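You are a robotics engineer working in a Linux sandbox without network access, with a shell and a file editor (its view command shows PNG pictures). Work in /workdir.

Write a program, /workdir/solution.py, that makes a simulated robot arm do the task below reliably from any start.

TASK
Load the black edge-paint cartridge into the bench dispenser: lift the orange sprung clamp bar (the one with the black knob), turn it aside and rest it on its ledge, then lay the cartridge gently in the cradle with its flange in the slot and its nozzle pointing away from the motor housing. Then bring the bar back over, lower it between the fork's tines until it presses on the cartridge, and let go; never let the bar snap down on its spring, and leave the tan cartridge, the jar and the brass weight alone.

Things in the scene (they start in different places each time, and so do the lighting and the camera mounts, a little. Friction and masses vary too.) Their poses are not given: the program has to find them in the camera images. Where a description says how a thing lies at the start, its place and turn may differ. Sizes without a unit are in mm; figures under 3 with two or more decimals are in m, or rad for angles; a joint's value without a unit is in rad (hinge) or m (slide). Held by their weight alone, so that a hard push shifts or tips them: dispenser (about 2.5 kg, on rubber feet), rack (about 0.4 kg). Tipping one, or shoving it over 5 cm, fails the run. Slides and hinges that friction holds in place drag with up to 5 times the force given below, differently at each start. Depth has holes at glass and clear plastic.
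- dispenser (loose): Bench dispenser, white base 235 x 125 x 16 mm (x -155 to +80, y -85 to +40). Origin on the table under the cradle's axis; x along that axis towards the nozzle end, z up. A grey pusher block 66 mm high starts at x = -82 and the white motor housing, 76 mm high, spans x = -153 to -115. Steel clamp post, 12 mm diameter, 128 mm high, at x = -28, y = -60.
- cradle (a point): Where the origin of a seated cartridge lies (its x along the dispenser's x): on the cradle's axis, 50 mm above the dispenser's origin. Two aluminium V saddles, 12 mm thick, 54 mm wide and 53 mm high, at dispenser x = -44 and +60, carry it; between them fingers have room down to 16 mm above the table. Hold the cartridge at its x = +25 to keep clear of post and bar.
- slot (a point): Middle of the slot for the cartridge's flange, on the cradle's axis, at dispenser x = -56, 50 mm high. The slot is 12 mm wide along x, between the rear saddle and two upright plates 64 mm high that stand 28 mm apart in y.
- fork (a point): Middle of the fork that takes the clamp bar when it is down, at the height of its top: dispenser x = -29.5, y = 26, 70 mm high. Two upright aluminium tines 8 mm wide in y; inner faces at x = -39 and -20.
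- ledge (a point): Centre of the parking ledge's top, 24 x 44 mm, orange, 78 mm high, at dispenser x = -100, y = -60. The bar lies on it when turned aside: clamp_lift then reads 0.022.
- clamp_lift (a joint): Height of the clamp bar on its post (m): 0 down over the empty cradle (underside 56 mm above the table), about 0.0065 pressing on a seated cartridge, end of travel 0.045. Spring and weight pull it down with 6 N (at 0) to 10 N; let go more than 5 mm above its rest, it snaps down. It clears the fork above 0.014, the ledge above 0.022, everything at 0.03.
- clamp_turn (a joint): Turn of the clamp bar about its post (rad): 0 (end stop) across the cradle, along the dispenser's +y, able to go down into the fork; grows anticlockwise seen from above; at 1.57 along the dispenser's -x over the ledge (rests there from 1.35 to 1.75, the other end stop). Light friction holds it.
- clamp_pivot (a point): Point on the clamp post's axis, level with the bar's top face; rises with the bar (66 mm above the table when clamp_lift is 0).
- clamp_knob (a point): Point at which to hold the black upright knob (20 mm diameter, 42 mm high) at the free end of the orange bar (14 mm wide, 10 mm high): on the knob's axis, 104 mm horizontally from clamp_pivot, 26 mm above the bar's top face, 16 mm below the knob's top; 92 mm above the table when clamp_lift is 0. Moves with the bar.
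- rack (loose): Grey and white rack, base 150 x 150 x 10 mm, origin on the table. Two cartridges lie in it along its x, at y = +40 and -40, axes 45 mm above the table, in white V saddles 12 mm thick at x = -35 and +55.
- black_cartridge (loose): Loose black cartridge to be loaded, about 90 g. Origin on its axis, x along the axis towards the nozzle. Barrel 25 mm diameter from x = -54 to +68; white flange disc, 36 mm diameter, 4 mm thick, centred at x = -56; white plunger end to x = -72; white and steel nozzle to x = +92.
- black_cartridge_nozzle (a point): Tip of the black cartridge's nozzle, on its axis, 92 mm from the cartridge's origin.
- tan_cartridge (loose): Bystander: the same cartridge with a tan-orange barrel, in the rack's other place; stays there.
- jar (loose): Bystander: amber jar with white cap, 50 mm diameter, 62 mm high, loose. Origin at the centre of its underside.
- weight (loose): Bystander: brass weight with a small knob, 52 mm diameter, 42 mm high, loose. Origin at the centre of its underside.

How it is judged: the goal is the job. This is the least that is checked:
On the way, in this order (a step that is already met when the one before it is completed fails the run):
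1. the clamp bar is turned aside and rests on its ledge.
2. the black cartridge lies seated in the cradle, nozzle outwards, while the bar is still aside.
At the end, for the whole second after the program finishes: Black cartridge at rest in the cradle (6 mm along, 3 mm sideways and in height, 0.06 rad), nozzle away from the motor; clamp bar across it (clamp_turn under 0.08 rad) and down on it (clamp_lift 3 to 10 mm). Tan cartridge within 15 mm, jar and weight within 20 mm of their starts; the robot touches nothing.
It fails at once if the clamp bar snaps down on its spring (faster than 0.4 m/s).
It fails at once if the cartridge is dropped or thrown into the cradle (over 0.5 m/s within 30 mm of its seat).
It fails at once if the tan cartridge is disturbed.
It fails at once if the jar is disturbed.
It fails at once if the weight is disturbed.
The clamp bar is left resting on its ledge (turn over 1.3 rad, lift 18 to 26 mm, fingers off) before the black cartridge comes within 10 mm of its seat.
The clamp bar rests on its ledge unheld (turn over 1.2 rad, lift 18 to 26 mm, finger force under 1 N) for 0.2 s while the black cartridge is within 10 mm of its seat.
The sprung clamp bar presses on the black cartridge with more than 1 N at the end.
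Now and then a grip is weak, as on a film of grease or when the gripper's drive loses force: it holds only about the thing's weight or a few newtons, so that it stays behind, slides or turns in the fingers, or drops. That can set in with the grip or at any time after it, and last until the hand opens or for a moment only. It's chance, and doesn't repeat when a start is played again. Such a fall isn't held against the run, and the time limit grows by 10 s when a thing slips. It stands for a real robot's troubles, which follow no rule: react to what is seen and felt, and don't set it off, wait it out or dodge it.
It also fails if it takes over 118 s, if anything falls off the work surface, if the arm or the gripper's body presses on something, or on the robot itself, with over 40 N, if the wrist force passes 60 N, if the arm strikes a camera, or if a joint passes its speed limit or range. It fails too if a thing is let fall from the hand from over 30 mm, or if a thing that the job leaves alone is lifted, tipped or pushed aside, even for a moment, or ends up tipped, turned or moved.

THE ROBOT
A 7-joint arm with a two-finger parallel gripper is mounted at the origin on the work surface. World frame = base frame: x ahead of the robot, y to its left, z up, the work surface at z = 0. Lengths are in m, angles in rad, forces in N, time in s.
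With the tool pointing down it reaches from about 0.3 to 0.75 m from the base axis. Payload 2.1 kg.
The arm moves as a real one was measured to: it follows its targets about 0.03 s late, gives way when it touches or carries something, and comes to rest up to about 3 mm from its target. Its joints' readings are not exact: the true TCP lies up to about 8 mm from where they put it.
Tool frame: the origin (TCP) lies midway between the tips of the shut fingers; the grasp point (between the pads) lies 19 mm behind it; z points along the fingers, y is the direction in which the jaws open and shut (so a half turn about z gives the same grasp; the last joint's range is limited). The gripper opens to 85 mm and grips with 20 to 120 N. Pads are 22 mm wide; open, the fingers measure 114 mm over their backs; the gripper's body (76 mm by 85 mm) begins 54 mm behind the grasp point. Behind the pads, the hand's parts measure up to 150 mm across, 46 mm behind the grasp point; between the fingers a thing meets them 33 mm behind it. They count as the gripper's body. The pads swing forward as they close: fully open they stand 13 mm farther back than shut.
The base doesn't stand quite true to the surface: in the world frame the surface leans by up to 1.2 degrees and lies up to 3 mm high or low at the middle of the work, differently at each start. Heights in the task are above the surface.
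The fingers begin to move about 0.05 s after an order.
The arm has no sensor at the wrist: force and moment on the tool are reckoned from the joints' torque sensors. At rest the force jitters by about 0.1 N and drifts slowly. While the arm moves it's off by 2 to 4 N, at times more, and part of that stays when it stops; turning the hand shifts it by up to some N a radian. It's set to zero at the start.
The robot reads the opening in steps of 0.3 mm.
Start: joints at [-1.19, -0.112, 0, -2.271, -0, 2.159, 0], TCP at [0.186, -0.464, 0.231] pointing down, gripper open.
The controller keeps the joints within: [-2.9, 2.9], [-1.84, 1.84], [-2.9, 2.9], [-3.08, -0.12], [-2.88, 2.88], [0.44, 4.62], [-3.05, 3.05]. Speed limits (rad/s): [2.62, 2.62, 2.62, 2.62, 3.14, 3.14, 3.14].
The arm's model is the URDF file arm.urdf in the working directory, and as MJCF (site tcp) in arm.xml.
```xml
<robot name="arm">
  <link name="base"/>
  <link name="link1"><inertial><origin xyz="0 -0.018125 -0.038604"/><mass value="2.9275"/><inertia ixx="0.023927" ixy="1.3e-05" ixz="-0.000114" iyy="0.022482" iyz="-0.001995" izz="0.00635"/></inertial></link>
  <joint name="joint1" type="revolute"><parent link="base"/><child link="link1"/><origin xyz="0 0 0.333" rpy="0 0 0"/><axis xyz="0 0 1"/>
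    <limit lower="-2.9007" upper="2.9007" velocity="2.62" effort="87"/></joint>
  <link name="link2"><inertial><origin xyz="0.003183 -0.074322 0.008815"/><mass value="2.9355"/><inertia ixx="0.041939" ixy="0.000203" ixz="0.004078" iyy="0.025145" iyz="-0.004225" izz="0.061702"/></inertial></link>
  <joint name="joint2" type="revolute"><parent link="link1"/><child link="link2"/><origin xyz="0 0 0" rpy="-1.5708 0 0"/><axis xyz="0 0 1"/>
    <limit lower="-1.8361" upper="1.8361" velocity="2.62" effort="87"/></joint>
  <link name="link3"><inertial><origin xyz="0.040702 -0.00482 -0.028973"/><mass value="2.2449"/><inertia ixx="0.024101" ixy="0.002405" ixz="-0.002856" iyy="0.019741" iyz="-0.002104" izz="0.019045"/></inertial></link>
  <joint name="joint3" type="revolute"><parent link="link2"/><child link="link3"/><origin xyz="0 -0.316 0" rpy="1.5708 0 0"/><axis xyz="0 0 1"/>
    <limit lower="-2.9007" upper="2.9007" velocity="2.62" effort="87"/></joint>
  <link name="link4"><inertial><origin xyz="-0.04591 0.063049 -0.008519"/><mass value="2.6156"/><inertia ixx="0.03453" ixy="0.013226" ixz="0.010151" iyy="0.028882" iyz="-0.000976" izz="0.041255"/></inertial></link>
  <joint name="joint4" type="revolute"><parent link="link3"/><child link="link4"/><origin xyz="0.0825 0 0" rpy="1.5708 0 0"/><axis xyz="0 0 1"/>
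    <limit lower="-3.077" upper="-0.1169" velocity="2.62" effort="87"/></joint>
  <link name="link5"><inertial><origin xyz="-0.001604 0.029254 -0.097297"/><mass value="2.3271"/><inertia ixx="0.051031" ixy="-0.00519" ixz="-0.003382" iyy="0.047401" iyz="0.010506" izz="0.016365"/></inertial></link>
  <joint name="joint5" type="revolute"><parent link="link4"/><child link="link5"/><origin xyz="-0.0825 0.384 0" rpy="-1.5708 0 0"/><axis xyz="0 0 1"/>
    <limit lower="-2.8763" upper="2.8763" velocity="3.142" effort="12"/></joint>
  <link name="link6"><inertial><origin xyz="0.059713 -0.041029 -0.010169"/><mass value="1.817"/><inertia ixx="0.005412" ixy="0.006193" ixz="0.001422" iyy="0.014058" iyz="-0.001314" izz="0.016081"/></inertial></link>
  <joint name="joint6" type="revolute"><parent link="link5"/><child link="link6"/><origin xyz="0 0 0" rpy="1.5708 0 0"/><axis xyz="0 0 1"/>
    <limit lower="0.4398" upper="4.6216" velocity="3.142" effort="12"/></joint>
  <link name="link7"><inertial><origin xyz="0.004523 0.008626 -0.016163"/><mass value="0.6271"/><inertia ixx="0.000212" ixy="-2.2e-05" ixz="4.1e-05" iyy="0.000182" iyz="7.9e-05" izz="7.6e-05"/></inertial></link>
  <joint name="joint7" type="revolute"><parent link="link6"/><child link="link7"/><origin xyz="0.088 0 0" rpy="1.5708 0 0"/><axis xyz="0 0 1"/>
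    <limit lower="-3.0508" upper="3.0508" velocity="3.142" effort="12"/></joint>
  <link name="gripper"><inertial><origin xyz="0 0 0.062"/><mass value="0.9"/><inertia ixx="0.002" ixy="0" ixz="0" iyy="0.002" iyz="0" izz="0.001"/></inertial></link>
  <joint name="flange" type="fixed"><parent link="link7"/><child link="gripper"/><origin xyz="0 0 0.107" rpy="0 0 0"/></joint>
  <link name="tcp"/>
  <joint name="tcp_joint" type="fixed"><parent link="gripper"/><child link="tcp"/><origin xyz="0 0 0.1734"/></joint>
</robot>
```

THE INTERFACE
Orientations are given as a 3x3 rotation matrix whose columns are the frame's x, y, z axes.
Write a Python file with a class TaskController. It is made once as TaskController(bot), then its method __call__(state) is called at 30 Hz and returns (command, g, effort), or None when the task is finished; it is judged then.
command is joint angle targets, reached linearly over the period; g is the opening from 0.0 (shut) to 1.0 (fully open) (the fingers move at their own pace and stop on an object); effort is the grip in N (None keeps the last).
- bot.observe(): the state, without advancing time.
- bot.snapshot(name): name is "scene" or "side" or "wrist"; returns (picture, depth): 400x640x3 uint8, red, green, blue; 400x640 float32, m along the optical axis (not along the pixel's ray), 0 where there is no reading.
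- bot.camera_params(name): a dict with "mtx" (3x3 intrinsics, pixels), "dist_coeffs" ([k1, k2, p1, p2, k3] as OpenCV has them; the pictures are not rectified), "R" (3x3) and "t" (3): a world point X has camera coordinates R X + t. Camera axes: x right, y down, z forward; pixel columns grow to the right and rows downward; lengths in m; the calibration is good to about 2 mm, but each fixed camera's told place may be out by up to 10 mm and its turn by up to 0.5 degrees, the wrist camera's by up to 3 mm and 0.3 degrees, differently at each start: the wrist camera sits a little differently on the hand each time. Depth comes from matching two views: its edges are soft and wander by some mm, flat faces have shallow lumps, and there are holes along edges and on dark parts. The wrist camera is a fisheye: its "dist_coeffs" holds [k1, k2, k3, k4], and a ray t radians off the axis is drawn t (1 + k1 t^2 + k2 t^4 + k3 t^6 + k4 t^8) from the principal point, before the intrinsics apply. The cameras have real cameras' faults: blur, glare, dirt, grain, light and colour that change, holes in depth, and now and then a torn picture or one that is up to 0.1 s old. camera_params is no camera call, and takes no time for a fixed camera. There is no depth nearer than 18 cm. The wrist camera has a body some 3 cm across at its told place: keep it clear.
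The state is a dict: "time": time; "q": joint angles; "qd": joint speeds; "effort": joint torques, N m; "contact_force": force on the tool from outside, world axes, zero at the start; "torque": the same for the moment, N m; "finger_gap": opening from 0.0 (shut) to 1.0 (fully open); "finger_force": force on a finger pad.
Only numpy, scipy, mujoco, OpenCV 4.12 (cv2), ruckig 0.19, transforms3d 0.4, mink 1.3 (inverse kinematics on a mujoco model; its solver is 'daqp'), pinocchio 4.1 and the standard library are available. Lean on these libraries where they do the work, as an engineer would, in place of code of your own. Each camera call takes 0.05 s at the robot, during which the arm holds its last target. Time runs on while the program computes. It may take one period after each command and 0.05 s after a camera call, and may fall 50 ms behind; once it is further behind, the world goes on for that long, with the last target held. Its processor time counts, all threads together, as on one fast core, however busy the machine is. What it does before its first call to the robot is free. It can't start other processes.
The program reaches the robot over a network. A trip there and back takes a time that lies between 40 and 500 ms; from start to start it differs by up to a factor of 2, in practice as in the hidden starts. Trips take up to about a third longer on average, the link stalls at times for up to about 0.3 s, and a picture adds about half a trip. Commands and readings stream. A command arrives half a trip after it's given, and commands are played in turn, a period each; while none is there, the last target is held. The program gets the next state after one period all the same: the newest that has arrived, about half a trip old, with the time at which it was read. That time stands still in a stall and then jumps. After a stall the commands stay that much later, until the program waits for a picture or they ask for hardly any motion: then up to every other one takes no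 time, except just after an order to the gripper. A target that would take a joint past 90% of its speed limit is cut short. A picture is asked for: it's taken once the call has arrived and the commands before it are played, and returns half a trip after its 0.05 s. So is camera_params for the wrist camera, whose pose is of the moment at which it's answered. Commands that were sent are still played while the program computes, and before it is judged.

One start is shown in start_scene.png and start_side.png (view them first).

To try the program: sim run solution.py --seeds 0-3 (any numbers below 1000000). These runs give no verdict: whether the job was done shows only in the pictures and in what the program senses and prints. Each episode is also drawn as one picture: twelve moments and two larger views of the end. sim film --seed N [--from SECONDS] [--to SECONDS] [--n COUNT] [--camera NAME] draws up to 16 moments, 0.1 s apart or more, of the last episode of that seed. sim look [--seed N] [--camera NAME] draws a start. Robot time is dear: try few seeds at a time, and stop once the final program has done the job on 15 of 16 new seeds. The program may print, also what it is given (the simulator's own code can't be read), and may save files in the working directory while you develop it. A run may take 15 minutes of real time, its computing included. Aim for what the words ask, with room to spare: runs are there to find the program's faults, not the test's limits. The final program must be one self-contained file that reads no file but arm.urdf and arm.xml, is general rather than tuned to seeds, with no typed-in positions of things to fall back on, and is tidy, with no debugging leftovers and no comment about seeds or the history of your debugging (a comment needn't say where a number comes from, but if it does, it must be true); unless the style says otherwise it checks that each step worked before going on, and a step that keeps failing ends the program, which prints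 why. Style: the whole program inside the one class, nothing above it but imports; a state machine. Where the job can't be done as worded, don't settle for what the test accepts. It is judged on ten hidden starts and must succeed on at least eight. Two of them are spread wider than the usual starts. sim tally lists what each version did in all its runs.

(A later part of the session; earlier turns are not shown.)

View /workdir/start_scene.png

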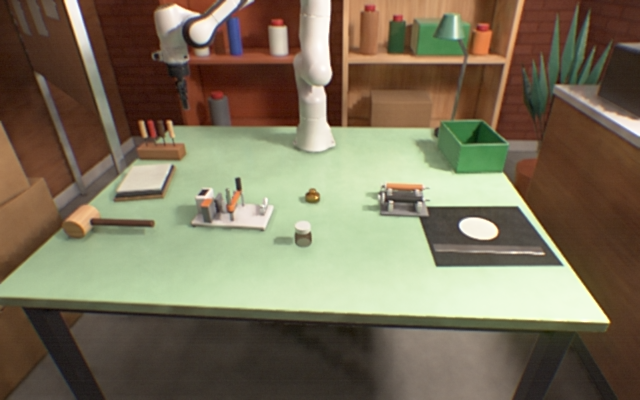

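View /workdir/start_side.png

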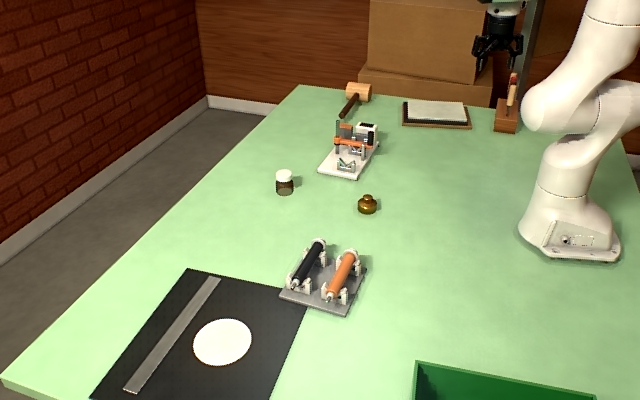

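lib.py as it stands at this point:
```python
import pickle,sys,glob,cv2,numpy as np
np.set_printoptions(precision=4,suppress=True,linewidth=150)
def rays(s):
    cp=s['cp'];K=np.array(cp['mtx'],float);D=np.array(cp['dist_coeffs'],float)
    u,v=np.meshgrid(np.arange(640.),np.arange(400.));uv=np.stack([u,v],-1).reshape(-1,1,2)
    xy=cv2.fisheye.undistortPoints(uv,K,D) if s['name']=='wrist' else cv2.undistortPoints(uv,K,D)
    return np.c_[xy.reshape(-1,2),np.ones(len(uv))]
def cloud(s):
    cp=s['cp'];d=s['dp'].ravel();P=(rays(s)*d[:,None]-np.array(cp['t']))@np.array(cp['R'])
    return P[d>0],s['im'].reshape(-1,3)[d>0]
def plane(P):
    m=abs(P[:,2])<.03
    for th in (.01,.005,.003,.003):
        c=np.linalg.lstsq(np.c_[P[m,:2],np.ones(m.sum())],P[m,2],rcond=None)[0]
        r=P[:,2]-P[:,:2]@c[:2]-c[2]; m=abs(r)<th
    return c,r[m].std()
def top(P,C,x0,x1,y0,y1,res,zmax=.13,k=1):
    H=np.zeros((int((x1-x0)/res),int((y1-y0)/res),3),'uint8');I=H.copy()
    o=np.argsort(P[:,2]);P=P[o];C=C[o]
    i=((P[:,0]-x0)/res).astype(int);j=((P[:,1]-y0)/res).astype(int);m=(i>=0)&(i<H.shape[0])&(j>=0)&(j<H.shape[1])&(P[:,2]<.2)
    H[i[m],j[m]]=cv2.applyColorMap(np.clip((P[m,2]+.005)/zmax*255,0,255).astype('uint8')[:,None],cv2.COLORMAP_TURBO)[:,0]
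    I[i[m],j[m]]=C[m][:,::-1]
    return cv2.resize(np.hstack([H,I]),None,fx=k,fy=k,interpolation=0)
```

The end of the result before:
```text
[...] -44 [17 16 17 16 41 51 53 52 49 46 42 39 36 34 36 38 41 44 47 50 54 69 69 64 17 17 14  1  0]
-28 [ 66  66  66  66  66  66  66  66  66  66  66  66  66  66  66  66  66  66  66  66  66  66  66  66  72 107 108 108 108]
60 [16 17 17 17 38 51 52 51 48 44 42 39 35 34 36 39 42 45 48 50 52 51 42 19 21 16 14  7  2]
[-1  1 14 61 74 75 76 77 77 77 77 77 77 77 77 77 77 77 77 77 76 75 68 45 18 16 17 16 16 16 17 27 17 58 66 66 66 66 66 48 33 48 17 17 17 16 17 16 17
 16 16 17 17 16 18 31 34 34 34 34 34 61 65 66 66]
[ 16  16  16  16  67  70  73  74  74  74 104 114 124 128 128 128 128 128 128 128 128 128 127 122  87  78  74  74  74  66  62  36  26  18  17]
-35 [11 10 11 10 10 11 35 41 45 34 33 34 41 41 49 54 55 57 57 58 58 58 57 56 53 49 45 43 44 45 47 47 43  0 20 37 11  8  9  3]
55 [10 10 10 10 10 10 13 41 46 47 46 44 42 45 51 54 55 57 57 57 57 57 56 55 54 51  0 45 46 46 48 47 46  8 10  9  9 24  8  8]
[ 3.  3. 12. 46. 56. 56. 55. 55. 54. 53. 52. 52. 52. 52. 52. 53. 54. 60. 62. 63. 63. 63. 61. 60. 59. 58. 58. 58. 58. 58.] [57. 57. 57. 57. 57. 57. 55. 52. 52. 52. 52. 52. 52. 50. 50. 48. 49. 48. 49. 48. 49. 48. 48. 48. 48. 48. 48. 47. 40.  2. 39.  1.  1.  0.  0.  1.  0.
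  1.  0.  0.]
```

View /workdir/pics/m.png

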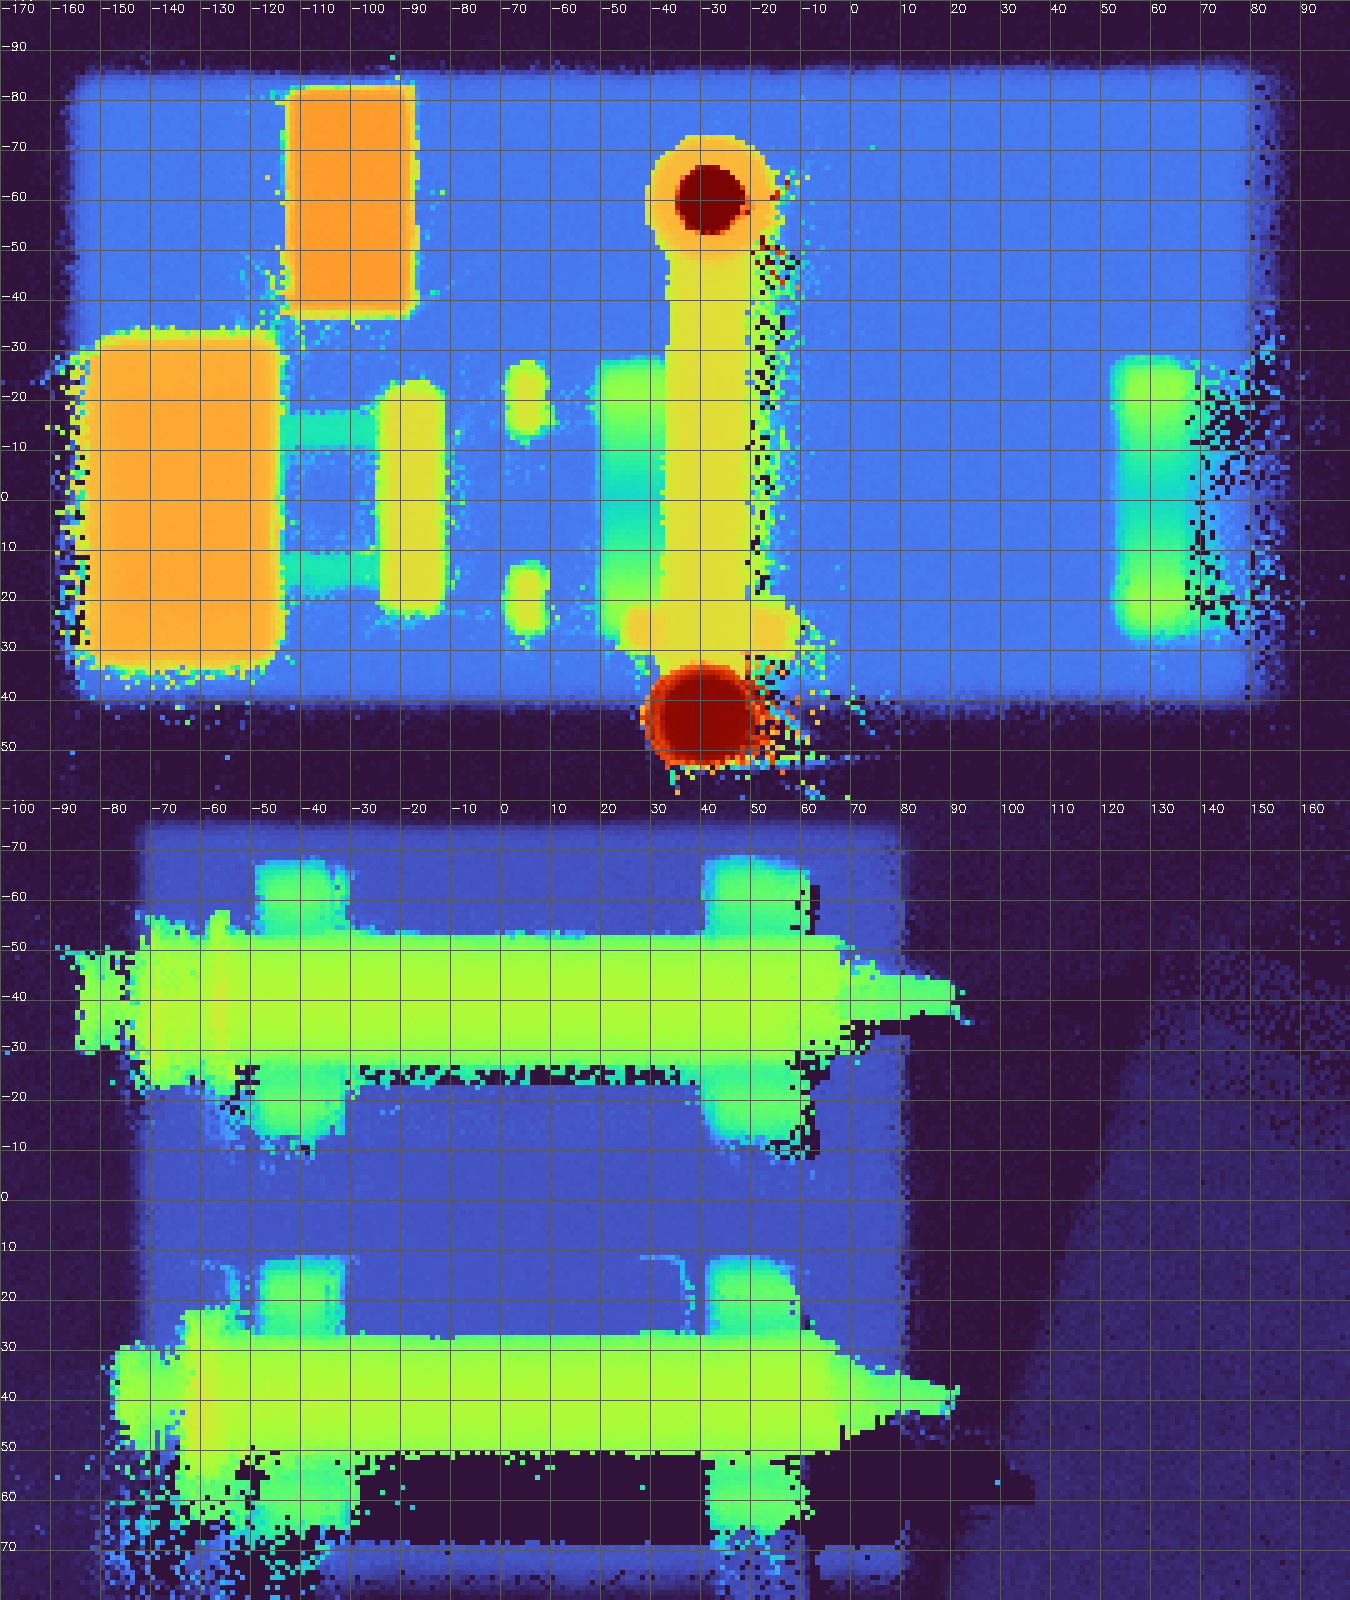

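```bash
cd /workdir; cat > perc.py <<'E'
from lib import *
import time,mujoco
from scipy import fft
from scipy.optimize import least_squares
from scipy.spatial.transform import Rotation as Rot
def boxes(P,B):
    B=np.array(B,float).reshape(-1,3,2)/1e3
    q=abs(P[:,None,:]-B.mean(2))-(B[...,1]-B[...,0])/2
    return (np.sqrt((np.maximum(q,0)**2).sum(2))+np.minimum(q.max(2),0)).min(1)
def rods(rad,ax,L):
    L=np.array(L,float)/1e3
    a=rad[:,None]-L[:,0];b=abs(ax[:,None]-L[:,1:].mean(1))-(L[:,2]-L[:,1])/2
    return (np.hypot(np.maximum(a,0),np.maximum(b,0))+np.minimum(np.maximum(a,b),0)).min(1)
DB=[(-155,80,-85,40,-20,16),(-153,-115,-32,32,0,76),(-112,-88,-82,-38,0,78),(-94,-82,-22,22,0,66),(-68,-62,14,26,0,64),(-68,-62,-26,-14,0,64),(-45,-39,22,30,0,70),(-20,-12,22,30,0,70),(-115,-94,11,17,31,37),(-115,-94,-17,-11,31,37)]
def disp(P,turn=.015,lift=0):
    d=boxes(P,DB)
    v=(P[:,2]-.033-.9*abs(P[:,1]))/1.345
    d=np.minimum(d,np.maximum(boxes(P,[(-50,-38,-27,27,0,53),(54,66,-27,27,0,53)]),v))
    x,y,z=P[:,0]+.028,P[:,1]+.06,P[:,2]-lift
    r=np.hypot(x,y);c,s=np.cos(turn),np.sin(turn);u,w=c*x+s*y,-s*x+c*y
    return np.min([d,rods(r,P[:,2],[(6,0,128)]),rods(r,z,[(12,54,74)]),boxes(np.c_[u,w,z],[(-7,7,0,112,56,66)]),rods(np.hypot(u,w-.104),z,[(10,66,108)])],0)
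def loc(P,x): return (P-x[:3])@Rot.from_euler('xyz',x[3:6]).as_matrix()
def pose(x):
    T=np.eye(4);T[:3,3]=x[:3];T[:3,:3]=Rot.from_euler('xyz',x[3:6]).as_matrix();return T
def smooth(s,th):
    d=s['dp'];k=np.ones((3,3),'uint8')
    g=cv2.dilate(d,k)-cv2.erode(np.where(d>0,d,9).astype('f4'),k)
    return (g<th)[d>0]
def fine(P,x0,fat,fs,n=2500):
    L=loc(P,x0);m=(abs(L[:,0]+.0375)<.14)&(abs(L[:,1]+.022)<.09)
    hi=np.where(m&(L[:,2]>.025))[0];lo=np.where(m&(L[:,2]<=.025))[0];rg=np.random.default_rng(0)
    Q=P[np.r_[rg.choice(hi,n),rg.choice(lo,n//3)]]
    def f(x):
        L=loc(Q,x);return np.r_[np.minimum(disp(L,x[6],x[7]),L[:,2])-fat]
    r=least_squares(f,np.r_[x0[:6],.015,0],loss='cauchy',f_scale=fs,x_scale=[1,1,1,10,10,10,10,1],ftol=1e-4,xtol=1e-5)
    return r.x
m=mujoco.MjModel.from_xml_path('arm.xml');dd=mujoco.MjData(m)
def fk(q):
    dd.qpos[:]=q;mujoco.mj_kinematics(m,dd);T=np.eye(4);T[:3,3]=dd.site_xpos[0];T[:3,:3]=dd.site_xmat[0].reshape(3,3);return T
def camT(s):
    T=np.eye(4);T[:3,:3]=s['cp']['R'];T[:3,3]=s['cp']['t'];return np.linalg.inv(T)
def bundle(V,sq=.004):
    X=np.linalg.inv(fk(V[0][0]['st']['q']))@camT(V[0][0])
    def res(z):
        out=[z[:7]/sq,z[7:10]/.002,z[10:13]/.003]
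        for s,x in V:
            T=np.linalg.inv(pose(z[13:]))@fk(s['st']['q']+z[:7])@X@pose(z[7:13])@np.linalg.inv(camT(s))@pose(x)
            c=np.array([-.04,-.02,.06,1])
            out+=[(T@c-c)[:3]/.0004,Rot.from_matrix(T[:3,:3]).as_rotvec()/[.002,.002,.004]]
        return np.concatenate(out)
    r=least_squares(res,np.r_[np.zeros(13),V[0][1][:6]])
    return r.x,r.fun[13:].reshape(-1,6)*[.4,.4,.4,2,2,4]
if __name__=='__main__':
  X0=[[.5,-.138,.0067,0,-.015,1.105],[.558,-.098,.002,0,-.022,1.32],[.52,-.036,.012,.006,-.006,1.395]]
  D=[pickle.load(open(f,'rb'))[0] for f in sorted(glob.glob('data/p_*'))[-3:]]
  for th,fat,fs in [(1,0,.001),(.004,0,.001),(.002,0,.001),(.004,0,.002),(.002,0,.003),(.004,.0005,.002)]:
    print('==',th,fat,fs);RR=[]
    for shots,x0 in zip(D,X0):
        V=[]
        for s in shots[3:8]:
            P,C=cloud(s);t=time.time();V.append((s,fine(P[smooth(s,th)],np.array(x0),fat,fs)))
        z,r=bundle(V);RR.append(r);print(z[:13]*1e3,np.array([v[1][6] for v in V]),round(time.time()-t,2))
    print(np.sqrt((np.vstack(RR)**2).mean(0)))
E
OMP_NUM_THREADS=1 python perc.py
```

```text
== 1 0 0.001
[ 0.      0.0698  0.9792  0.4413 -2.463   0.4621 -0.0245 -1.7853 -0.8768 -0.3042  2.7234  4.4154  1.7606] [0.0099 0.0112 0.0084 0.0076 0.0094] 0.3
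[-0.     -0.0433  0.4191  0.5133 -3.7012  0.9466 -0.8595 -0.7848  2.3652  0.7409  0.6438 -0.0149 -0.2496] [0.0311 0.0235 0.0233 0.0279 0.0224] 0.33
[-0.      0.0928  0.7629 -0.3403 -2.2433  0.8085 -0.1749 -1.0407  0.9058  0.2982  2.6625  1.2972  0.5726] [0.0121 0.0216 0.0183 0.0159 0.0317] 0.29
[0.1561 0.2129 0.0938 0.7773 0.471  2.4224]
== 0.004 0 0.001
[ 0.      0.2436  0.5031  0.4551  0.2892  2.0862 -0.0182 -1.7151 -0.9069 -0.3002  2.1366  4.3451  1.7261] [-0.0035  0.0047  0.01    0.0063  0.0078] 0.31
[-0.      0.1132  0.69   -0.1592 -6.0861  0.8349 -0.3858 -1.0901  2.3755  0.778   1.179  -0.2643  0.0079] [0.037  0.0211 0.0279 0.0229 0.0213] 0.32
[ 0.      0.331   1.1548 -0.4166 -2.9733  3.3061  0.4522 -1.3171  0.8572  0.3342  2.379   1.4002  1.0313] [0.0304 0.0185 0.0184 0.0156 0.0074] 0.3
[0.2628 0.2309 0.077  0.7951 0.5297 4.8051]
== 0.002 0 0.001
[ 0.     -0.1718  0.7134  0.5913 -5.1526  1.0808  0.4305 -1.8495 -0.7486 -0.23    2.8204  4.1755  1.9697] [0.0135 0.0179 0.0004 0.0117 0.0027] 0.36
[ 0.      0.5571  0.356  -0.9499 -3.3508  1.7926 -0.193  -1.3233  2.3902  0.8117  1.1322 -0.4993  0.0902] [0.0473 0.0261 0.0416 0.028  0.0343] 0.44
[ 0.      0.9655  0.7925 -2.175  -2.7041  3.6568  1.2834 -1.4794  0.8399  0.3556  2.1421  0.9729  1.413 ] [0.0468 0.0297 0.0247 0.0037 0.0087] 0.33
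[0.4143 0.3976 0.0794 0.6447 0.5717 4.973 ]
== 0.004 0 0.002
[-0.      0.2058  0.561   0.4949  0.1459  1.8309 -0.0619 -1.6908 -0.8693 -0.2936  2.2762  4.326   1.6908] [-0.0034  0.0037  0.0084  0.0057  0.0073] 0.31
[-0.      0.1278  0.6902 -0.1903 -6.0715  0.7432 -0.4598 -1.0839  2.3871  0.7805  1.2335 -0.2633 -0.0363] [0.0339 0.0203 0.0284 0.0223 0.0214] 0.36
[-0.      0.3486  1.068  -0.4259 -3.0217  3.5888  0.4177 -1.283   0.8487  0.3362  2.4113  1.3847  0.9987] [0.0291 0.0177 0.02   0.0155 0.009 ] 0.26
[0.2609 0.2345 0.0755 0.7854 0.5196 4.4162]
== 0.002 0 0.003
[-0.     -0.188   0.7373  0.6556 -4.7798  1.3467  0.5715 -2.015  -0.742  -0.2243  2.8111  4.1251  2.069 ] [ 0.0139  0.0202 -0.0011  0.0093 -0.0005] 0.46
[ 0.      0.506   0.2424 -0.9488 -3.8887  1.2651 -0.3903 -1.3619  2.3865  0.7994  1.1801 -0.4091  0.0104] [0.0469 0.0282 0.0407 0.025  0.0335] 0.43
[ 0.      1.0396  0.9146 -2.4016 -2.1143  4.1667  1.7373 -1.472   0.7414  0.3512  2.1489  0.8601  1.6389] [0.0477 0.0291 0.0269 0.0047 0.0064] 0.5
[0.4312 0.4244 0.0787 0.6656 0.5536 5.2489]
== 0.004 0.0005 0.002
[ 0.      0.1964 -0.2575  0.6671  4.2768  2.8173 -0.2532 -2.0882 -1.1348 -0.3692  2.2599  4.3865  1.6618] [-0.0152  0.0069  0.008   0.0024  0.0068] 0.32
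[ 0.      0.1659  0.5423 -0.3296 -6.0815  1.3612 -0.4193 -1.4291  2.0768  0.698   1.1011 -0.3552  0.0092] [0.0352 0.0203 0.0295 0.016  0.0176] 0.41
[ 0.      0.2859  1.1626 -0.3027 -3.2226  3.8114  0.438  -1.3252  0.6085  0.2634  2.3458  1.3737  1.0037] [0.0314 0.0163 0.0209 0.0165 0.0056] 0.27
[0.3196 0.2303 0.0837 0.8637 0.5389 5.1711]
```

```bash
cd /workdir; cat > solution.py <<'E'
import cv2
import mink
import mujoco
import numpy as np
import ruckig
from scipy import fft
from scipy.optimize import least_squares
from scipy.spatial.transform import Rotation


class TaskController:
    DT = 1 / 30
    PAD = 0.019
    STROKE = 0.085
    TRAVEL = 0.165
    PIVOT = (-0.028, -0.060)
    KNOB_RADIUS = 0.104
    KNOB_HOLD = 0.095
    LIFT_CLEAR = 0.033
    LIFT_PARKED = 0.022
    LIFT_PRESSING = 0.0065
    TURN_PARKED = 1.53
    TURN_CLOSED = 0.017
    SEAT = 0.050
    HOLD = 0.025
    CELL = 0.008
    GRID_ORIGIN = np.array([0.12, -0.64])
    GRID = (96, 160)
    LAYERS = 14
    YAWS = np.arange(48) * np.pi / 24

    def __init__(self, bot):
        self.bot = bot
        model = mujoco.MjModel.from_xml_path("arm.xml")
        self.model, self.data = model, mujoco.MjData(model)
        self.config = mink.Configuration(model)
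        self.tool_task = mink.FrameTask("tcp", "site", 1.0, 0.5)
        self.elbow_task = mink.PostureTask(model, [0, 0, 2e-3, 0, 0, 0, 0])
        self.elbow_task.set_target(np.zeros(7))
        self.limits = [mink.ConfigurationLimit(model, min_distance_from_limits=0.03)]
        self.rng = np.random.default_rng(0)
        self.templates = {
            "dispenser": self.make_template(self.dispenser_distance, self.orange_distance),
            "rack": self.make_template(self.loaded_rack_distance, self.barrels_distance)}
        self.cameras = {}
        self.joint_offset = np.zeros(7)
        self.opening, self.effort = 1.0, 60.0
        self.routine = self.survey()
        self.q = None

    def __call__(self, state):
        self.sensed = state
        if self.q is None:
            self.q = np.array(state["q"], float)
        while self.routine is not None:
            try:
                next(self.routine)
                return self.q, self.opening, self.effort
            except StopIteration as end:
                self.routine = end.value() if end.value else None
        return None

    # ---- geometry
    @staticmethod
    def pose(x=0.0, y=0.0, z=0.0, roll=0.0, pitch=0.0, yaw=0.0):
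        T = np.eye(4)
        T[:3, :3] = Rotation.from_euler("xyz", [roll, pitch, yaw]).as_matrix()
        T[:3, 3] = x, y, z
        return T

    @staticmethod
    def local(T, points):
        return (points - T[:3, 3]) @ T[:3, :3]

    @staticmethod
    def world(T, points):
        return np.asarray(points) @ T[:3, :3].T + T[:3, 3]

    @staticmethod
    def boxes(p, extents):
        out = np.inf
        x, y, z = p.T
        for x0, x1, y0, y1, z0, z1 in np.array(extents) / 1000:
            a, b, c = np.maximum(x0 - x, x - x1), np.maximum(y0 - y, y - y1), np.maximum(z0 - z, z - z1)
            outside = np.sqrt(np.maximum(a, 0) ** 2 + np.maximum(b, 0) ** 2 + np.maximum(c, 0) ** 2)
            out = np.minimum(out, outside + np.minimum(np.maximum(np.maximum(a, b), c), 0))
        return out

    @staticmethod
    def rods(radial, axial, sizes):
        out = np.inf
        for radius, start, end in np.array(sizes) / 1000:
            a, b = radial - radius, np.maximum(start - axial, axial - end)
            outside = np.sqrt(np.maximum(a, 0) ** 2 + np.maximum(b, 0) ** 2)
            out = np.minimum(out, outside + np.minimum(np.maximum(a, b), 0))
        return out

    def bar_frame(self, turn, lift):
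        return self.pose(*self.PIVOT, lift, yaw=turn)

    def bar_distance(self, p, turn, lift):
        p = self.local(self.bar_frame(turn, lift), p)
        x, y, z = p.T
        return np.min([self.boxes(p, [(-7, 7, 0, 112, 56, 66)]),
                       self.rods(np.hypot(x, y), z, [(12, 54, 74)]),
                       self.rods(np.hypot(x, y - self.KNOB_RADIUS), z, [(10, 66, 108)])], axis=0)

    def frame_distance(self, p):
        x, y, z = p.T
        blocks = self.boxes(p, [
            (-155, 80, -85, 40, -20, 16), (-153, -115, -32, 32, 0, 76), (-112, -88, -82, -38, 0, 78),
            (-94, -82, -22, 22, 0, 66), (-68, -62, 14, 26, 0, 64), (-68, -62, -26, -14, 0, 64),
            (-45, -39, 22, 30, 0, 70), (-20, -12, 22, 30, 0, 70),
            (-115, -94, 11, 17, 31, 37), (-115, -94, -17, -11, 31, 37)])
        saddles = np.maximum(self.boxes(p, [(-50, -38, -27, 27, 0, 53), (54, 66, -27, 27, 0, 53)]),
                             (z - 0.033 - 0.9 * abs(y)) / 1.345)
        post = self.rods(np.hypot(x - self.PIVOT[0], y - self.PIVOT[1]), z, [(6, 0, 128)])
        return np.min([blocks, saddles, post], axis=0)

    def dispenser_distance(self, p, turn=0.0, lift=0.0):
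        return np.minimum(self.frame_distance(p), self.bar_distance(p, turn, lift))

    def orange_distance(self, p):
        return self.boxes(p, [(-112, -88, -82, -38, 70, 78), (-35, -21, -72, 50, 56, 66)])

    def cartridge_distance(self, p):
        return self.rods(np.hypot(p[:, 1], p[:, 2]), p[:, 0], [
            (12.5, -54, 68), (18, -58, -54), (7, -69, -58), (11, -72, -69), (7, 68, 75), (3, 75, 92)])

    def barrels_distance(self, p):
        return self.cartridge_distance(np.c_[p[:, 0], abs(p[:, 1]) - 0.04, p[:, 2] - 0.045])

    def rack_distance(self, p):
        p = np.c_[p[:, 0], abs(p[:, 1]), p[:, 2]]
        saddles = np.maximum(self.boxes(p, [(-41, -29, 13, 67, 0, 48), (49, 61, 13, 67, 0, 48)]),
                             (p[:, 2] - 0.028 - 0.9 * abs(p[:, 1] - 0.04)) / 1.345)
        return np.minimum(self.boxes(p, [(-75, 75, -75, 75, -20, 10)]), saddles)

    def loaded_rack_distance(self, p):
        return np.minimum(self.rack_distance(p), self.barrels_distance(p))

    # ---- arm
    def fk(self, q):
        self.data.qpos[:] = q + self.joint_offset
        mujoco.mj_kinematics(self.model, self.data)
        T = np.eye(4)
        T[:3, :3], T[:3, 3] = self.data.site_xmat[0].reshape(3, 3), self.data.site_xpos[0]
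        return T

    def ik(self, T, q, steps=3):
        self.config.update(q + self.joint_offset)
        self.tool_task.set_target(mink.SE3.from_matrix(T))
        for _ in range(steps):
            v = mink.solve_ik(self.config, [self.tool_task, self.elbow_task], 1.0, "daqp", 1e-4,
                              limits=self.limits)
            self.config.integrate_inplace(v, min(1.0, 0.4 / max(abs(v).max(), 1e-9)))
        return self.config.q - self.joint_offset

    @staticmethod
    def wrist_angle(T):
        angle = np.arctan2(T[1, 3], T[0, 3]) - np.arctan2(T[1, 0], T[0, 0])
        return (angle + np.pi) % (2 * np.pi) - np.pi

    def profile(self, length, speed, accel):
        inp, path = ruckig.InputParameter(1), ruckig.Trajectory(1)
        inp.current_position, inp.target_position = [0.0], [max(length, 1e-6)]
        inp.max_velocity, inp.max_acceleration, inp.max_jerk = [speed], [accel], [6 * accel]
        ruckig.Ruckig(1).calculate(inp, path)
        count = max(1, int(np.ceil(path.duration / self.DT)))
        return [path.at_time(path.duration * (i + 1) / count)[0][0] / max(length, 1e-6) for i in range(count)]

    def travel(self, T, speed=1.0):
        seed = np.array([np.arctan2(T[1, 3], T[0, 3]), 0.2, 0, -2.0, 0, 2.2,
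                         np.clip(self.wrist_angle(T), -2.95, 2.95)])
        start, goal = self.q, self.ik(T, seed, 20)
        length = np.max(abs(goal - start) / [0.9, 0.9, 0.9, 1.1, 1.5, 1.5, 2.0])
        for u in self.profile(length, speed, 2.5 * speed):
            self.q = start + u * (goal - start)
            yield

    def follow(self, path, length, speed, guard=None):
        for u in self.profile(length, speed, max(0.15, 3 * speed)):
            if guard and guard():
                return False
            self.q = self.ik(path(u), self.q)
            yield
        return True

    def line(self, T, speed, guard=None):
        start = self.fk(self.q)
        shift = T[:3, 3] - start[:3, 3]
        turn = Rotation.from_matrix(start[:3, :3].T @ T[:3, :3]).as_rotvec()

        def path(u):
            P = start.copy()
            P[:3, :3] = start[:3, :3] @ Rotation.from_rotvec(u * turn).as_matrix()
            P[:3, 3] += u * shift
            return P
        length = max(np.linalg.norm(shift), 0.1 * np.linalg.norm(turn))
        return (yield from self.follow(path, length, speed, guard))

    def wait(self, seconds):
        for _ in range(round(seconds / self.DT)):
            yield

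    def settle(self, seconds=0.2):
        yield from self.wait(seconds)
        self.bot.camera_params("wrist")
        self.sensed = self.bot.observe()

    def force(self):
        return np.array(self.sensed["contact_force"])

    def tool(self):
        return self.fk(np.array(self.sensed["q"]))

    def gap(self):
        return self.sensed["finger_gap"] * self.STROKE

    # ---- vision
    def camera(self, name):
        if name not in self.cameras:
            params = self.bot.camera_params(name)
            K, D = np.array(params["mtx"], float), np.array(params["dist_coeffs"], float)
            T = np.eye(4)
            T[:3, :3], T[:3, 3] = params["R"], params["t"]
            T = np.linalg.inv(T)
            pixels = np.dstack(np.meshgrid(np.arange(640.0), np.arange(400.0))).reshape(-1, 1, 2)
            if name == "wrist":
                rays = cv2.fisheye.undistortPoints(pixels, K, D)
                self.mount = np.linalg.inv(self.fk(np.array(self.bot.observe()["q"]))) @ T
            else:
                rays = cv2.undistortPoints(pixels, K, D)
            self.cameras[name] = {"K": K, "D": D, "pose": T,
                                  "rays": np.c_[rays.reshape(-1, 2), np.ones(len(rays))]}
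        return self.cameras[name]

    def snapshot(self, name):
        camera = self.camera(name)
        picture, depth = self.bot.snapshot(name)
        self.sensed = self.bot.observe()
        T = self.tool() @ self.mount if name == "wrist" else camera["pose"]
        valid = depth.ravel() > 0
        return {"picture": picture, "depth": depth, "pose": T, "q": np.array(self.sensed["q"]),
                "points": self.world(T, camera["rays"][valid] * depth.ravel()[valid, None]),
                "colours": cv2.blur(picture, (3, 3)).reshape(-1, 3)[valid].astype(np.float32)}

    def look(self, target, yaw, height):
        T = self.pose(roll=np.pi, yaw=yaw)
        camera = T @ self.mount
        ray = camera[:3, :3] @ [0, -0.13, 1]
        T[:3, 3] = target - camera[:3, 3] + ray / ray[2] * height
        yield from self.travel(T)
        yield from self.wait(0.25)
        return self.snapshot("wrist")

    @staticmethod
    def orangeness(colours):
        r, g, b = np.moveaxis(np.asarray(colours, np.float32), -1, 0)
        return (2 * r - g - b) / (r + g + b + 30)

    def table_plane(self, points):
        p = points[::7]
        reach = np.hypot(p[:, 0], p[:, 1])
        p = p[(reach > 0.25) & (reach < 0.9) & (p[:, 0] > 0.15) & (abs(p[:, 2]) < 0.04)]
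        A = np.c_[p[:, :2], np.ones(len(p))]
        plane = np.array([0, 0, np.median(p[:, 2])])
        for band in (0.012, 0.007, 0.004, 0.003):
            near = abs(p[:, 2] - A @ plane) < band
            plane = np.linalg.lstsq(A[near], p[near, 2], rcond=None)[0]
        return plane

    def make_template(self, distance, orange_distance):
        cells = np.arange(-24, 25)
        x, y, z = np.meshgrid(cells * self.CELL, cells * self.CELL, np.arange(self.LAYERS) * 0.01, indexing="ij")
        points = np.stack([x, y, z], -1).reshape(-1, 3)
        spectra = []
        for yaw in self.YAWS:
            p = self.local(self.pose(yaw=yaw), points)
            d = distance(p).reshape(x.shape)
            margin = d[..., :1]
            weight = np.where(abs(d) < 0.0075, 1.0, np.where(margin < 0.025, -0.3, 0.0))
            weight[..., 0] = np.where(margin[..., 0] < -0.003, -1.5, 0.0)
            weight[..., 1] = np.where(margin[..., 0] < 0, 0.3 * weight[..., 1], -0.2 * (margin[..., 0] < 0.025))
            orange = 4.0 * (orange_distance(p).reshape(x.shape).min(2) < 0.008)
            kernel = np.zeros((*self.GRID, self.LAYERS + 1), np.float32)
            kernel[np.ix_(-cells, -cells)] = np.dstack([weight, orange])
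            spectra.append(fft.rfft2(kernel, axes=(0, 1)))
        return np.array(spectra)

    def occupancy(self, view):
        points, plane = view["points"], self.table_plane(view["points"])
        height = points[:, 2] - points[:, :2] @ plane[:2] - plane[2]
        index = np.rint(np.c_[(points[:, :2] - self.GRID_ORIGIN) / self.CELL, height / 0.01]).astype(int)
        inside = ((index >= 0) & (index < (*self.GRID, self.LAYERS))).all(1)
        grid = np.zeros((*self.GRID, self.LAYERS + 1), np.float32)
        grid[tuple(index[inside].T)] = 1
        orange = inside & (height > 0.03) & (self.orangeness(view["colours"]) > 0.22)
        grid[index[orange, 0], index[orange, 1], -1] = 1
        return grid, plane

    def search(self, name, grid, plane, allowed):
        spectrum = fft.rfft2(grid, axes=(0, 1))
        score = fft.irfft2(np.einsum("aijk,ijk->aij", self.templates[name], spectrum), self.GRID)
        xy = np.indices(self.GRID).transpose(1, 2, 0) * self.CELL + self.GRID_ORIGIN
        reach = np.linalg.norm(xy, axis=2)
        score[:, ~(allowed(xy) & (reach > 0.28) & (reach < 0.8) & (xy[..., 0] > 0.2))] = -np.inf
        a, i, j = np.unravel_index(score.argmax(), score.shape)
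        self.score = score
        T = self.pose(*xy[i, j], plane @ [*xy[i, j], 1], roll=plane[1], pitch=-plane[0])
        return T @ self.pose(yaw=self.YAWS[a])

    def sample(self, points, count):
        return points[self.rng.choice(len(points), min(count, len(points)), replace=False)]

    def fit(self, residual, start, scale, widths=(0.001,)):
        x = np.array(start, float)
        for width in widths:
            x = least_squares(residual, x, loss="cauchy", f_scale=width, x_scale=scale,
                              ftol=3e-4, xtol=1e-4, max_nfev=25).x
        return x

    def find_bar(self, p):
        reach = np.hypot(p[:, 0] - self.PIVOT[0], p[:, 1] - self.PIVOT[1])
        p = self.sample(p[(reach < 0.12) & (p[:, 2] > 0.055)], 1500)
        fixed = np.minimum(abs(self.frame_distance(p)), 0.004)
        trials = [(turn, lift) for turn in np.arange(0, 1.76, 0.06) for lift in (0, 0.007, 0.014, 0.022)]
        return min(trials, key=lambda t: np.minimum(abs(self.bar_distance(p, *t)), fixed).sum())

    def fit_dispenser(self, view, T, bar=None, widths=(0.001,)):
        p = self.local(T, view["points"])
        p = p[(abs(p[:, 0] + 0.0375) < 0.14) & (abs(p[:, 1] + 0.015) < 0.095)]
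        bar = bar or self.find_bar(p)
        high = self.sample(p[p[:, 2] > 0.025], 2400)
        p = np.r_[high, self.sample(p[p[:, 2] <= 0.025], 800)]

        def residual(x):
            r = self.local(self.pose(*x[:6]), p)
            return np.minimum(self.dispenser_distance(r, *x[6:]), r[:, 2])
        x = self.fit(residual, [0] * 6 + list(bar), [1, 1, 1, 10, 10, 10, 10, 1], widths)
        quality = np.mean(abs(residual(x)[:len(high)]) < 0.002)
        return T @ self.pose(*x[:6]), (x[6], x[7]), quality

    def calibrate(self, sightings):
        centre = np.array([-0.04, -0.02, 0.06])
        prior = np.r_[[0.003] * 7, [0.002] * 3, [0.003] * 3]
        first = self.dispenser

        def residual(x):
            self.joint_offset = x[:7]
            mount = self.mount @ self.pose(*x[7:13])
            back = np.linalg.inv(first @ self.pose(*x[13:]))
            out = [x[:13] / prior]
            for q, seen in sightings:
                E = back @ self.fk(q) @ mount @ seen
                out += [(self.world(E, centre) - centre) / 0.0004,
                        Rotation.from_matrix(E[:3, :3]).as_rotvec() / [0.002, 0.002, 0.005]]
            return np.concatenate(out)
        x = least_squares(residual, np.zeros(19)).x
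        print("calib", (x[:13] * 1e3).round(1), residual(x)[13:].round(1))
        self.joint_offset, self.mount = x[:7], self.mount @ self.pose(*x[7:13])
        self.dispenser = first @ self.pose(*x[13:])

    def fit_rack(self, view, T):
        p = self.local(T, view["points"])
        p = p[(abs(p[:, :2]) < 0.11).all(1)]
        high = self.sample(p[p[:, 2] > 0.02], 1200)
        p = np.r_[high, self.sample(p[p[:, 2] <= 0.02], 600)]
        fits = []
        for yaw in (0, np.pi):
            def residual(x):
                r = self.local(self.pose(*x), p)
                return np.minimum(self.loaded_rack_distance(r), r[:, 2])
            x = self.fit(residual, [0, 0, 0, 0, 0, yaw], [1, 1, 1, 10, 10, 10], (0.004, 0.001))
            fits.append((np.mean(abs(residual(x)[:len(high)]) < 0.002), T @ self.pose(*x)))
        print("rack", [f[0] for f in fits])
        return max(fits, key=lambda f: f[0])

    def fit_cartridge(self, points, T):
        p = self.local(T, points)
        p = self.sample(p[(abs(p[:, 0] - 0.01) < 0.11) & (np.hypot(p[:, 1], p[:, 2]) < 0.024)], 2500)

        def residual(x):
            return self.cartridge_distance(self.local(self.pose(*x[:3], 0, *x[3:]), p))
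        fits = []
        for shift in (-0.006, 0.006):
            x = self.fit(residual, [shift, 0, 0, 0, 0], [1, 1, 1, 10, 10], (0.003, 0.001))
            fits.append((np.mean(abs(residual(x)) < 0.0015), T @ self.pose(*x[:3], 0, *x[3:])))
            print("cart", x.round(4), fits[-1][0])
        return max(fits, key=lambda f: f[0])

    @staticmethod
    def heading(T):
        return np.arctan2(T[1, 0], T[0, 0])

    def look_at_dispenser(self, side, height=0.265):
        return (yield from self.look(self.world(self.dispenser, [-0.04, -0.02, 0.05]),
                                     self.heading(self.dispenser) + side, height))

    # ---- states
    def survey(self):
        yield
        self.camera("wrist")
        (scene, plane), (side, _) = (self.occupancy(self.snapshot(name)) for name in ("scene", "side"))
        plane = np.zeros(3)
        self.dispenser = self.search("dispenser", scene + side, plane, lambda xy: True)
        centre = self.world(self.dispenser, [-0.04, -0.02, 0])[:2]
        self.rack = self.search("rack", scene + side, plane, lambda xy: np.linalg.norm(xy - centre, axis=2) > 0.15)
        print(self.dispenser[:3, 3], self.heading(self.dispenser), self.rack[:3, 3], self.heading(self.rack))
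        return self.locate

    def locate(self):
        sightings = []
        for side, height in ((-np.pi / 2, 0.36), (0, 0.265), (-np.pi / 2, 0.265)):
            view = yield from self.look_at_dispenser(side, height)
            if not sightings:
                guess = self.dispenser[:2, 3]
                self.dispenser = self.search("dispenser", *self.occupancy(view),
                                             lambda xy: np.linalg.norm(xy - guess, axis=2) < 0.15)
            self.dispenser, self.bar, quality = self.fit_dispenser(view, self.dispenser, (0.015, 0), (0.004, 0.001))
            print(self.dispenser[:3, 3], self.heading(self.dispenser), self.bar, quality)
            sightings.append((view["q"], np.linalg.inv(view["pose"]) @ self.dispenser))
        self.calibrate(sightings)
        return self.open_clamp

    def knob_pose(self, turn, lift):
        return self.dispenser @ self.bar_frame(turn, lift) @ self.pose(
            0, self.KNOB_RADIUS, self.KNOB_HOLD - self.PAD, roll=np.pi, yaw=-np.pi / 2)

    def note(self, text, picture=False):
        s = self.sensed
        print(f"{s['time']:.1f} {text} F", self.force().round(1), "err",
              ((self.tool() - self.fk(self.q))[:3, 3] * 1e3).round(1), f"gap {self.gap()*1e3:.1f}", round(s["finger_force"], 1))
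        if picture:
            self.snapshot("wrist")

    def move_bar(self, turn1, lift1):
        turn, lift = self.bar
        self.opening = 0.55
        yield from self.travel(self.knob_pose(turn, max(lift + 0.05, 0.07)))
        yield from self.line(self.knob_pose(turn, lift), 0.1)
        yield from self.settle()
        self.note("at knob")
        self.opening = 0
        yield from self.settle(0.7)
        self.note("gripped", True)
        yield from self.line(self.knob_pose(turn, self.LIFT_CLEAR), 0.05)
        yield from self.settle()
        self.note("lifted", True)
        yield from self.follow(lambda u: self.knob_pose(turn + u * (turn1 - turn), self.LIFT_CLEAR), 0.104 * abs(turn1 - turn), 0.08)
        yield from self.settle()
        self.note("turned", True)
        yield from self.line(self.knob_pose(turn1, lift1 + 0.002), 0.03)
        for i in range(4):
            yield from self.line(self.knob_pose(turn1, lift1 + 0.002 - 0.0015 * i), 0.03)
            yield from self.settle()
            self.note(f"down {2-1.5*i}")
        self.opening = 0.55
        yield from self.settle(0.6)
        self.note("released")
        yield from self.line(self.knob_pose(turn1, 0.085), 0.15)

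    def inspect(self):
        view = yield from self.look_at_dispenser(0)
        old = self.dispenser
        self.dispenser, self.bar, quality = self.fit_dispenser(view, self.dispenser)
        print("moved", self.local(old, self.dispenser[:3, 3]).round(4), round(self.heading(self.dispenser) - self.heading(old), 4), self.bar, quality)
        return view

    def open_clamp(self):
        yield from self.move_bar(self.TURN_PARKED, self.LIFT_PARKED)
        self.opening = 1.0
        yield from self.inspect()
        return self.pick

    def pick(self):
        view = yield from self.look(self.world(self.rack, [0, 0, 0.04]), self.heading(self.rack) - np.pi / 2, 0.27)
        guess = self.rack[:2, 3]
        self.rack = self.search("rack", *self.occupancy(view), lambda xy: np.linalg.norm(xy - guess, axis=2) < 0.1)
        quality, self.rack = self.fit_rack(view, self.rack)
        p = self.local(self.rack, view["points"])
        tint = [np.median(self.orangeness(view["colours"][(abs(p[:, 0]) < 0.04) & (np.hypot(p[:, 1] - y, p[:, 2] - 0.045) < 0.016)])) for y in (0.04, -0.04)]
        print(tint)
        quality, cartridge = self.fit_cartridge(view["points"], self.rack @ self.pose(0, (0.04, -0.04)[np.argmin(tint)], 0.045))
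        hold = self.pose(self.HOLD, 0, -self.PAD, roll=np.pi)
        self.opening = 0.6
        yield from self.travel(self.pose(z=0.08) @ cartridge @ hold)
        yield from self.line(cartridge @ hold, 0.1)
        yield from self.settle()
        self.note("at cartridge", True)
        self.opening = 0
        yield from self.settle(0.7)
        self.note("gripped", True)
        yield from self.line(self.pose(z=0.12) @ cartridge @ hold, 0.12)
        yield from self.settle()
        self.note("lifted", True)
        seat = lambda z: self.dispenser @ self.pose(z=self.SEAT + z) @ hold
        yield from self.travel(seat(0.115), 0.6)
        yield from self.line(seat(0.04), 0.1)
        yield from self.settle()
        self.note("above", True)
        yield from self.line(seat(0.002), 0.03)
        for i in range(4):
            yield from self.line(seat(0.002 - 0.0012 * i), 0.03)
            yield from self.settle()
            self.note(f"down {2-1.2*i}")
        self.opening = 0.6
        yield from self.settle(0.6)
        self.note("released")
        yield from self.line(seat(0.135), 0.15)
        self.opening = 1.0
        view = yield from self.inspect()
        self.fit_cartridge(view["points"], self.dispenser @ self.pose(z=self.SEAT))
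        return self.close_clamp

    def close_clamp(self):
        yield from self.move_bar(self.TURN_CLOSED, self.LIFT_PRESSING)
        self.opening = 1.0
        yield from self.inspect()
E
cat > tail.py <<'E'


import pickle, os, time
class TaskController(TaskController):
    def __init__(s,bot):
        s._shots=[];s._log=[];s._name=f'data/r_{time.time():.0f}_{os.getpid()}.pkl';print(s._name)
        super().__init__(bot)
    def snapshot(s,name):
        v=super().snapshot(name)
        s._shots.append(dict(name=name,t=s.sensed['time'],dispenser=getattr(s,'dispenser',None),rack=getattr(s,'rack',None),mount=getattr(s,'mount',None),off=s.joint_offset,gap=s.gap(),**{k:v[k] for k in ('picture','depth','pose','q')}))
        s._save()
        return v
    def _save(s):
        with open(s._name,'ab') as f: pickle.dump((s._shots,s._log,{k:{a:b for a,b in c.items() if a!='rays'} for k,c in s.cameras.items()}),f)
        s._shots=[];s._log=[]
    def __call__(s,st):
        r=super().__call__(st)
        s._log.append((st,s.q.copy(),s.opening))
        if r is None or len(s._log)>60: s._save()
        return r
E
cat > run.sh <<'E'
cat solution.py ${2:-} tail.py > dev.py; sim run dev.py --seeds $1
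E
cat >> lib.py <<'E'
def load(f):
    S,L=[],[]
    with open(f,'rb') as h:
        while True:
            try: a,b,c=pickle.load(h)
            except EOFError: break
            S+=a;L+=b
    return S,L,c
def sheet(ims,n=3,k=1):
    ims=[cv2.resize(i,None,fx=k,fy=k,interpolation=cv2.INTER_AREA) for i in ims]
    while len(ims)%n: ims.append(ims[0]*0)
    cv2.imwrite('pics/m.png',np.vstack([np.hstack(ims[i:i+n]) for i in range(0,len(ims),n)])[...,::-1])
E
cat > t1.py <<'E'
from lib import *
import time
from solution import TaskController as T
t0=time.time();t=T(None);print(time.time()-t0)
for f in sorted(glob.glob('data/p_*'))[-3:]:
    shots,_=pickle.load(open(f,'rb'));G=[]
    for s in shots[:2]+[shots[3]]:
        P,C=cloud(s);t0=time.time();g,pl=t.occupancy(dict(points=P,colours=C));G.append(g)
    for g in (G[0],G[1],G[0]+G[1],G[2]):
        D=t.search('dispenser',g,pl,lambda xy:True);sc=t.score.max((1,2));c=t.world(D,[-.04,-.02,0])[:2]
        R=t.search('rack',g,pl,lambda xy:np.linalg.norm(xy-c,axis=2)>.15);s2=t.score.max((1,2))
        print(D[:2,3],round(t.heading(D),2),sc.max().round(),np.roll(sc,-sc.argmax())[6:-5].max().round(),R[:2,3],round(t.heading(R),2),s2.max().round(),np.roll(s2,-s2.argmax())[6:-5].max().round())
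    t0=time.time();v=dict(points=P);r=t.fit_dispenser(v,D,(.015,0),(.004,.001));print(r[0][:3,3],r[1:],time.time()-t0)
q=np.array([0,.2,0,-2,0,2.2,0]);G=t.pose(.5,.1,.1,np.pi,.02,1.2);t0=time.time();q=t.ik(G,q,20);print(time.time()-t0,q,t.fk(q)-G)
E
OMP_NUM_THREADS=1 python t1.py
```

```text
1.120225429534912
[ 0.496 -0.136] 1.05 797.0 441.0 [0.48  0.328] -1.18 440.0 394.0
[ 0.496 -0.136] 1.18 757.0 431.0 [0.48 0.32] 1.96 786.0 775.0
[ 0.496 -0.136] 1.05 1512.0 854.0 [0.472 0.328] -1.18 1209.0 1180.0
[ 0.504 -0.136] 1.05 1190.0 531.0 [ 0.384 -0.568] 1.57 27.0 18.0
[ 0.5021 -0.1378  0.0066] ((np.float64(0.0077772745287140715), np.float64(-0.00022515003809371918)), np.float64(0.9483333333333334)) 0.13658547401428223
[ 0.56  -0.104] 1.31 787.0 369.0 [0.392 0.272] 0.79 544.0 506.0
[ 0.56  -0.096] 1.31 760.0 463.0 [0.392 0.28 ] 0.92 660.0 636.0
[ 0.56  -0.104] 1.31 1506.0 833.0 [0.392 0.28 ] 0.92 1172.0 1133.0
[ 0.56  -0.096] 1.31 1302.0 508.0 [0.336 0.112] -0.79 59.0 53.0
[ 0.5574 -0.0952  0.0021] ((np.float64(0.028778149523985407), np.float64(-0.00021059155061120338)), np.float64(0.9491666666666667)) 0.11136245727539062
[ 0.52 -0.04] 1.44 845.0 387.0 [0.568 0.272] -1.83 498.0 496.0
[ 0.512 -0.032] 1.44 852.0 516.0 [0.568 0.272] 1.31 808.0 788.0
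[ 0.52 -0.04] 1.44 1618.0 874.0 [0.568 0.272] 1.31 1304.0 1239.0
[ 0.52  -0.032] 1.44 1270.0 501.0 [ 0.384 -0.568] 1.57 24.0 11.0
[ 0.5208 -0.0341  0.0125] ((np.float64(0.012416147754557063), np.float64(-0.00032353197112318626)), np.float64(0.92875)) 0.1269838809967041
0.003535747528076172 [ 0.0759  0.1382  0.126  -2.3465 -0.055   2.4721 -0.9557] [[ 0. -0.  0.  0.]
 [-0. -0. -0. -0.]
 [ 0.  0. -0.  0.]
 [ 0.  0.  0.  0.]]
```

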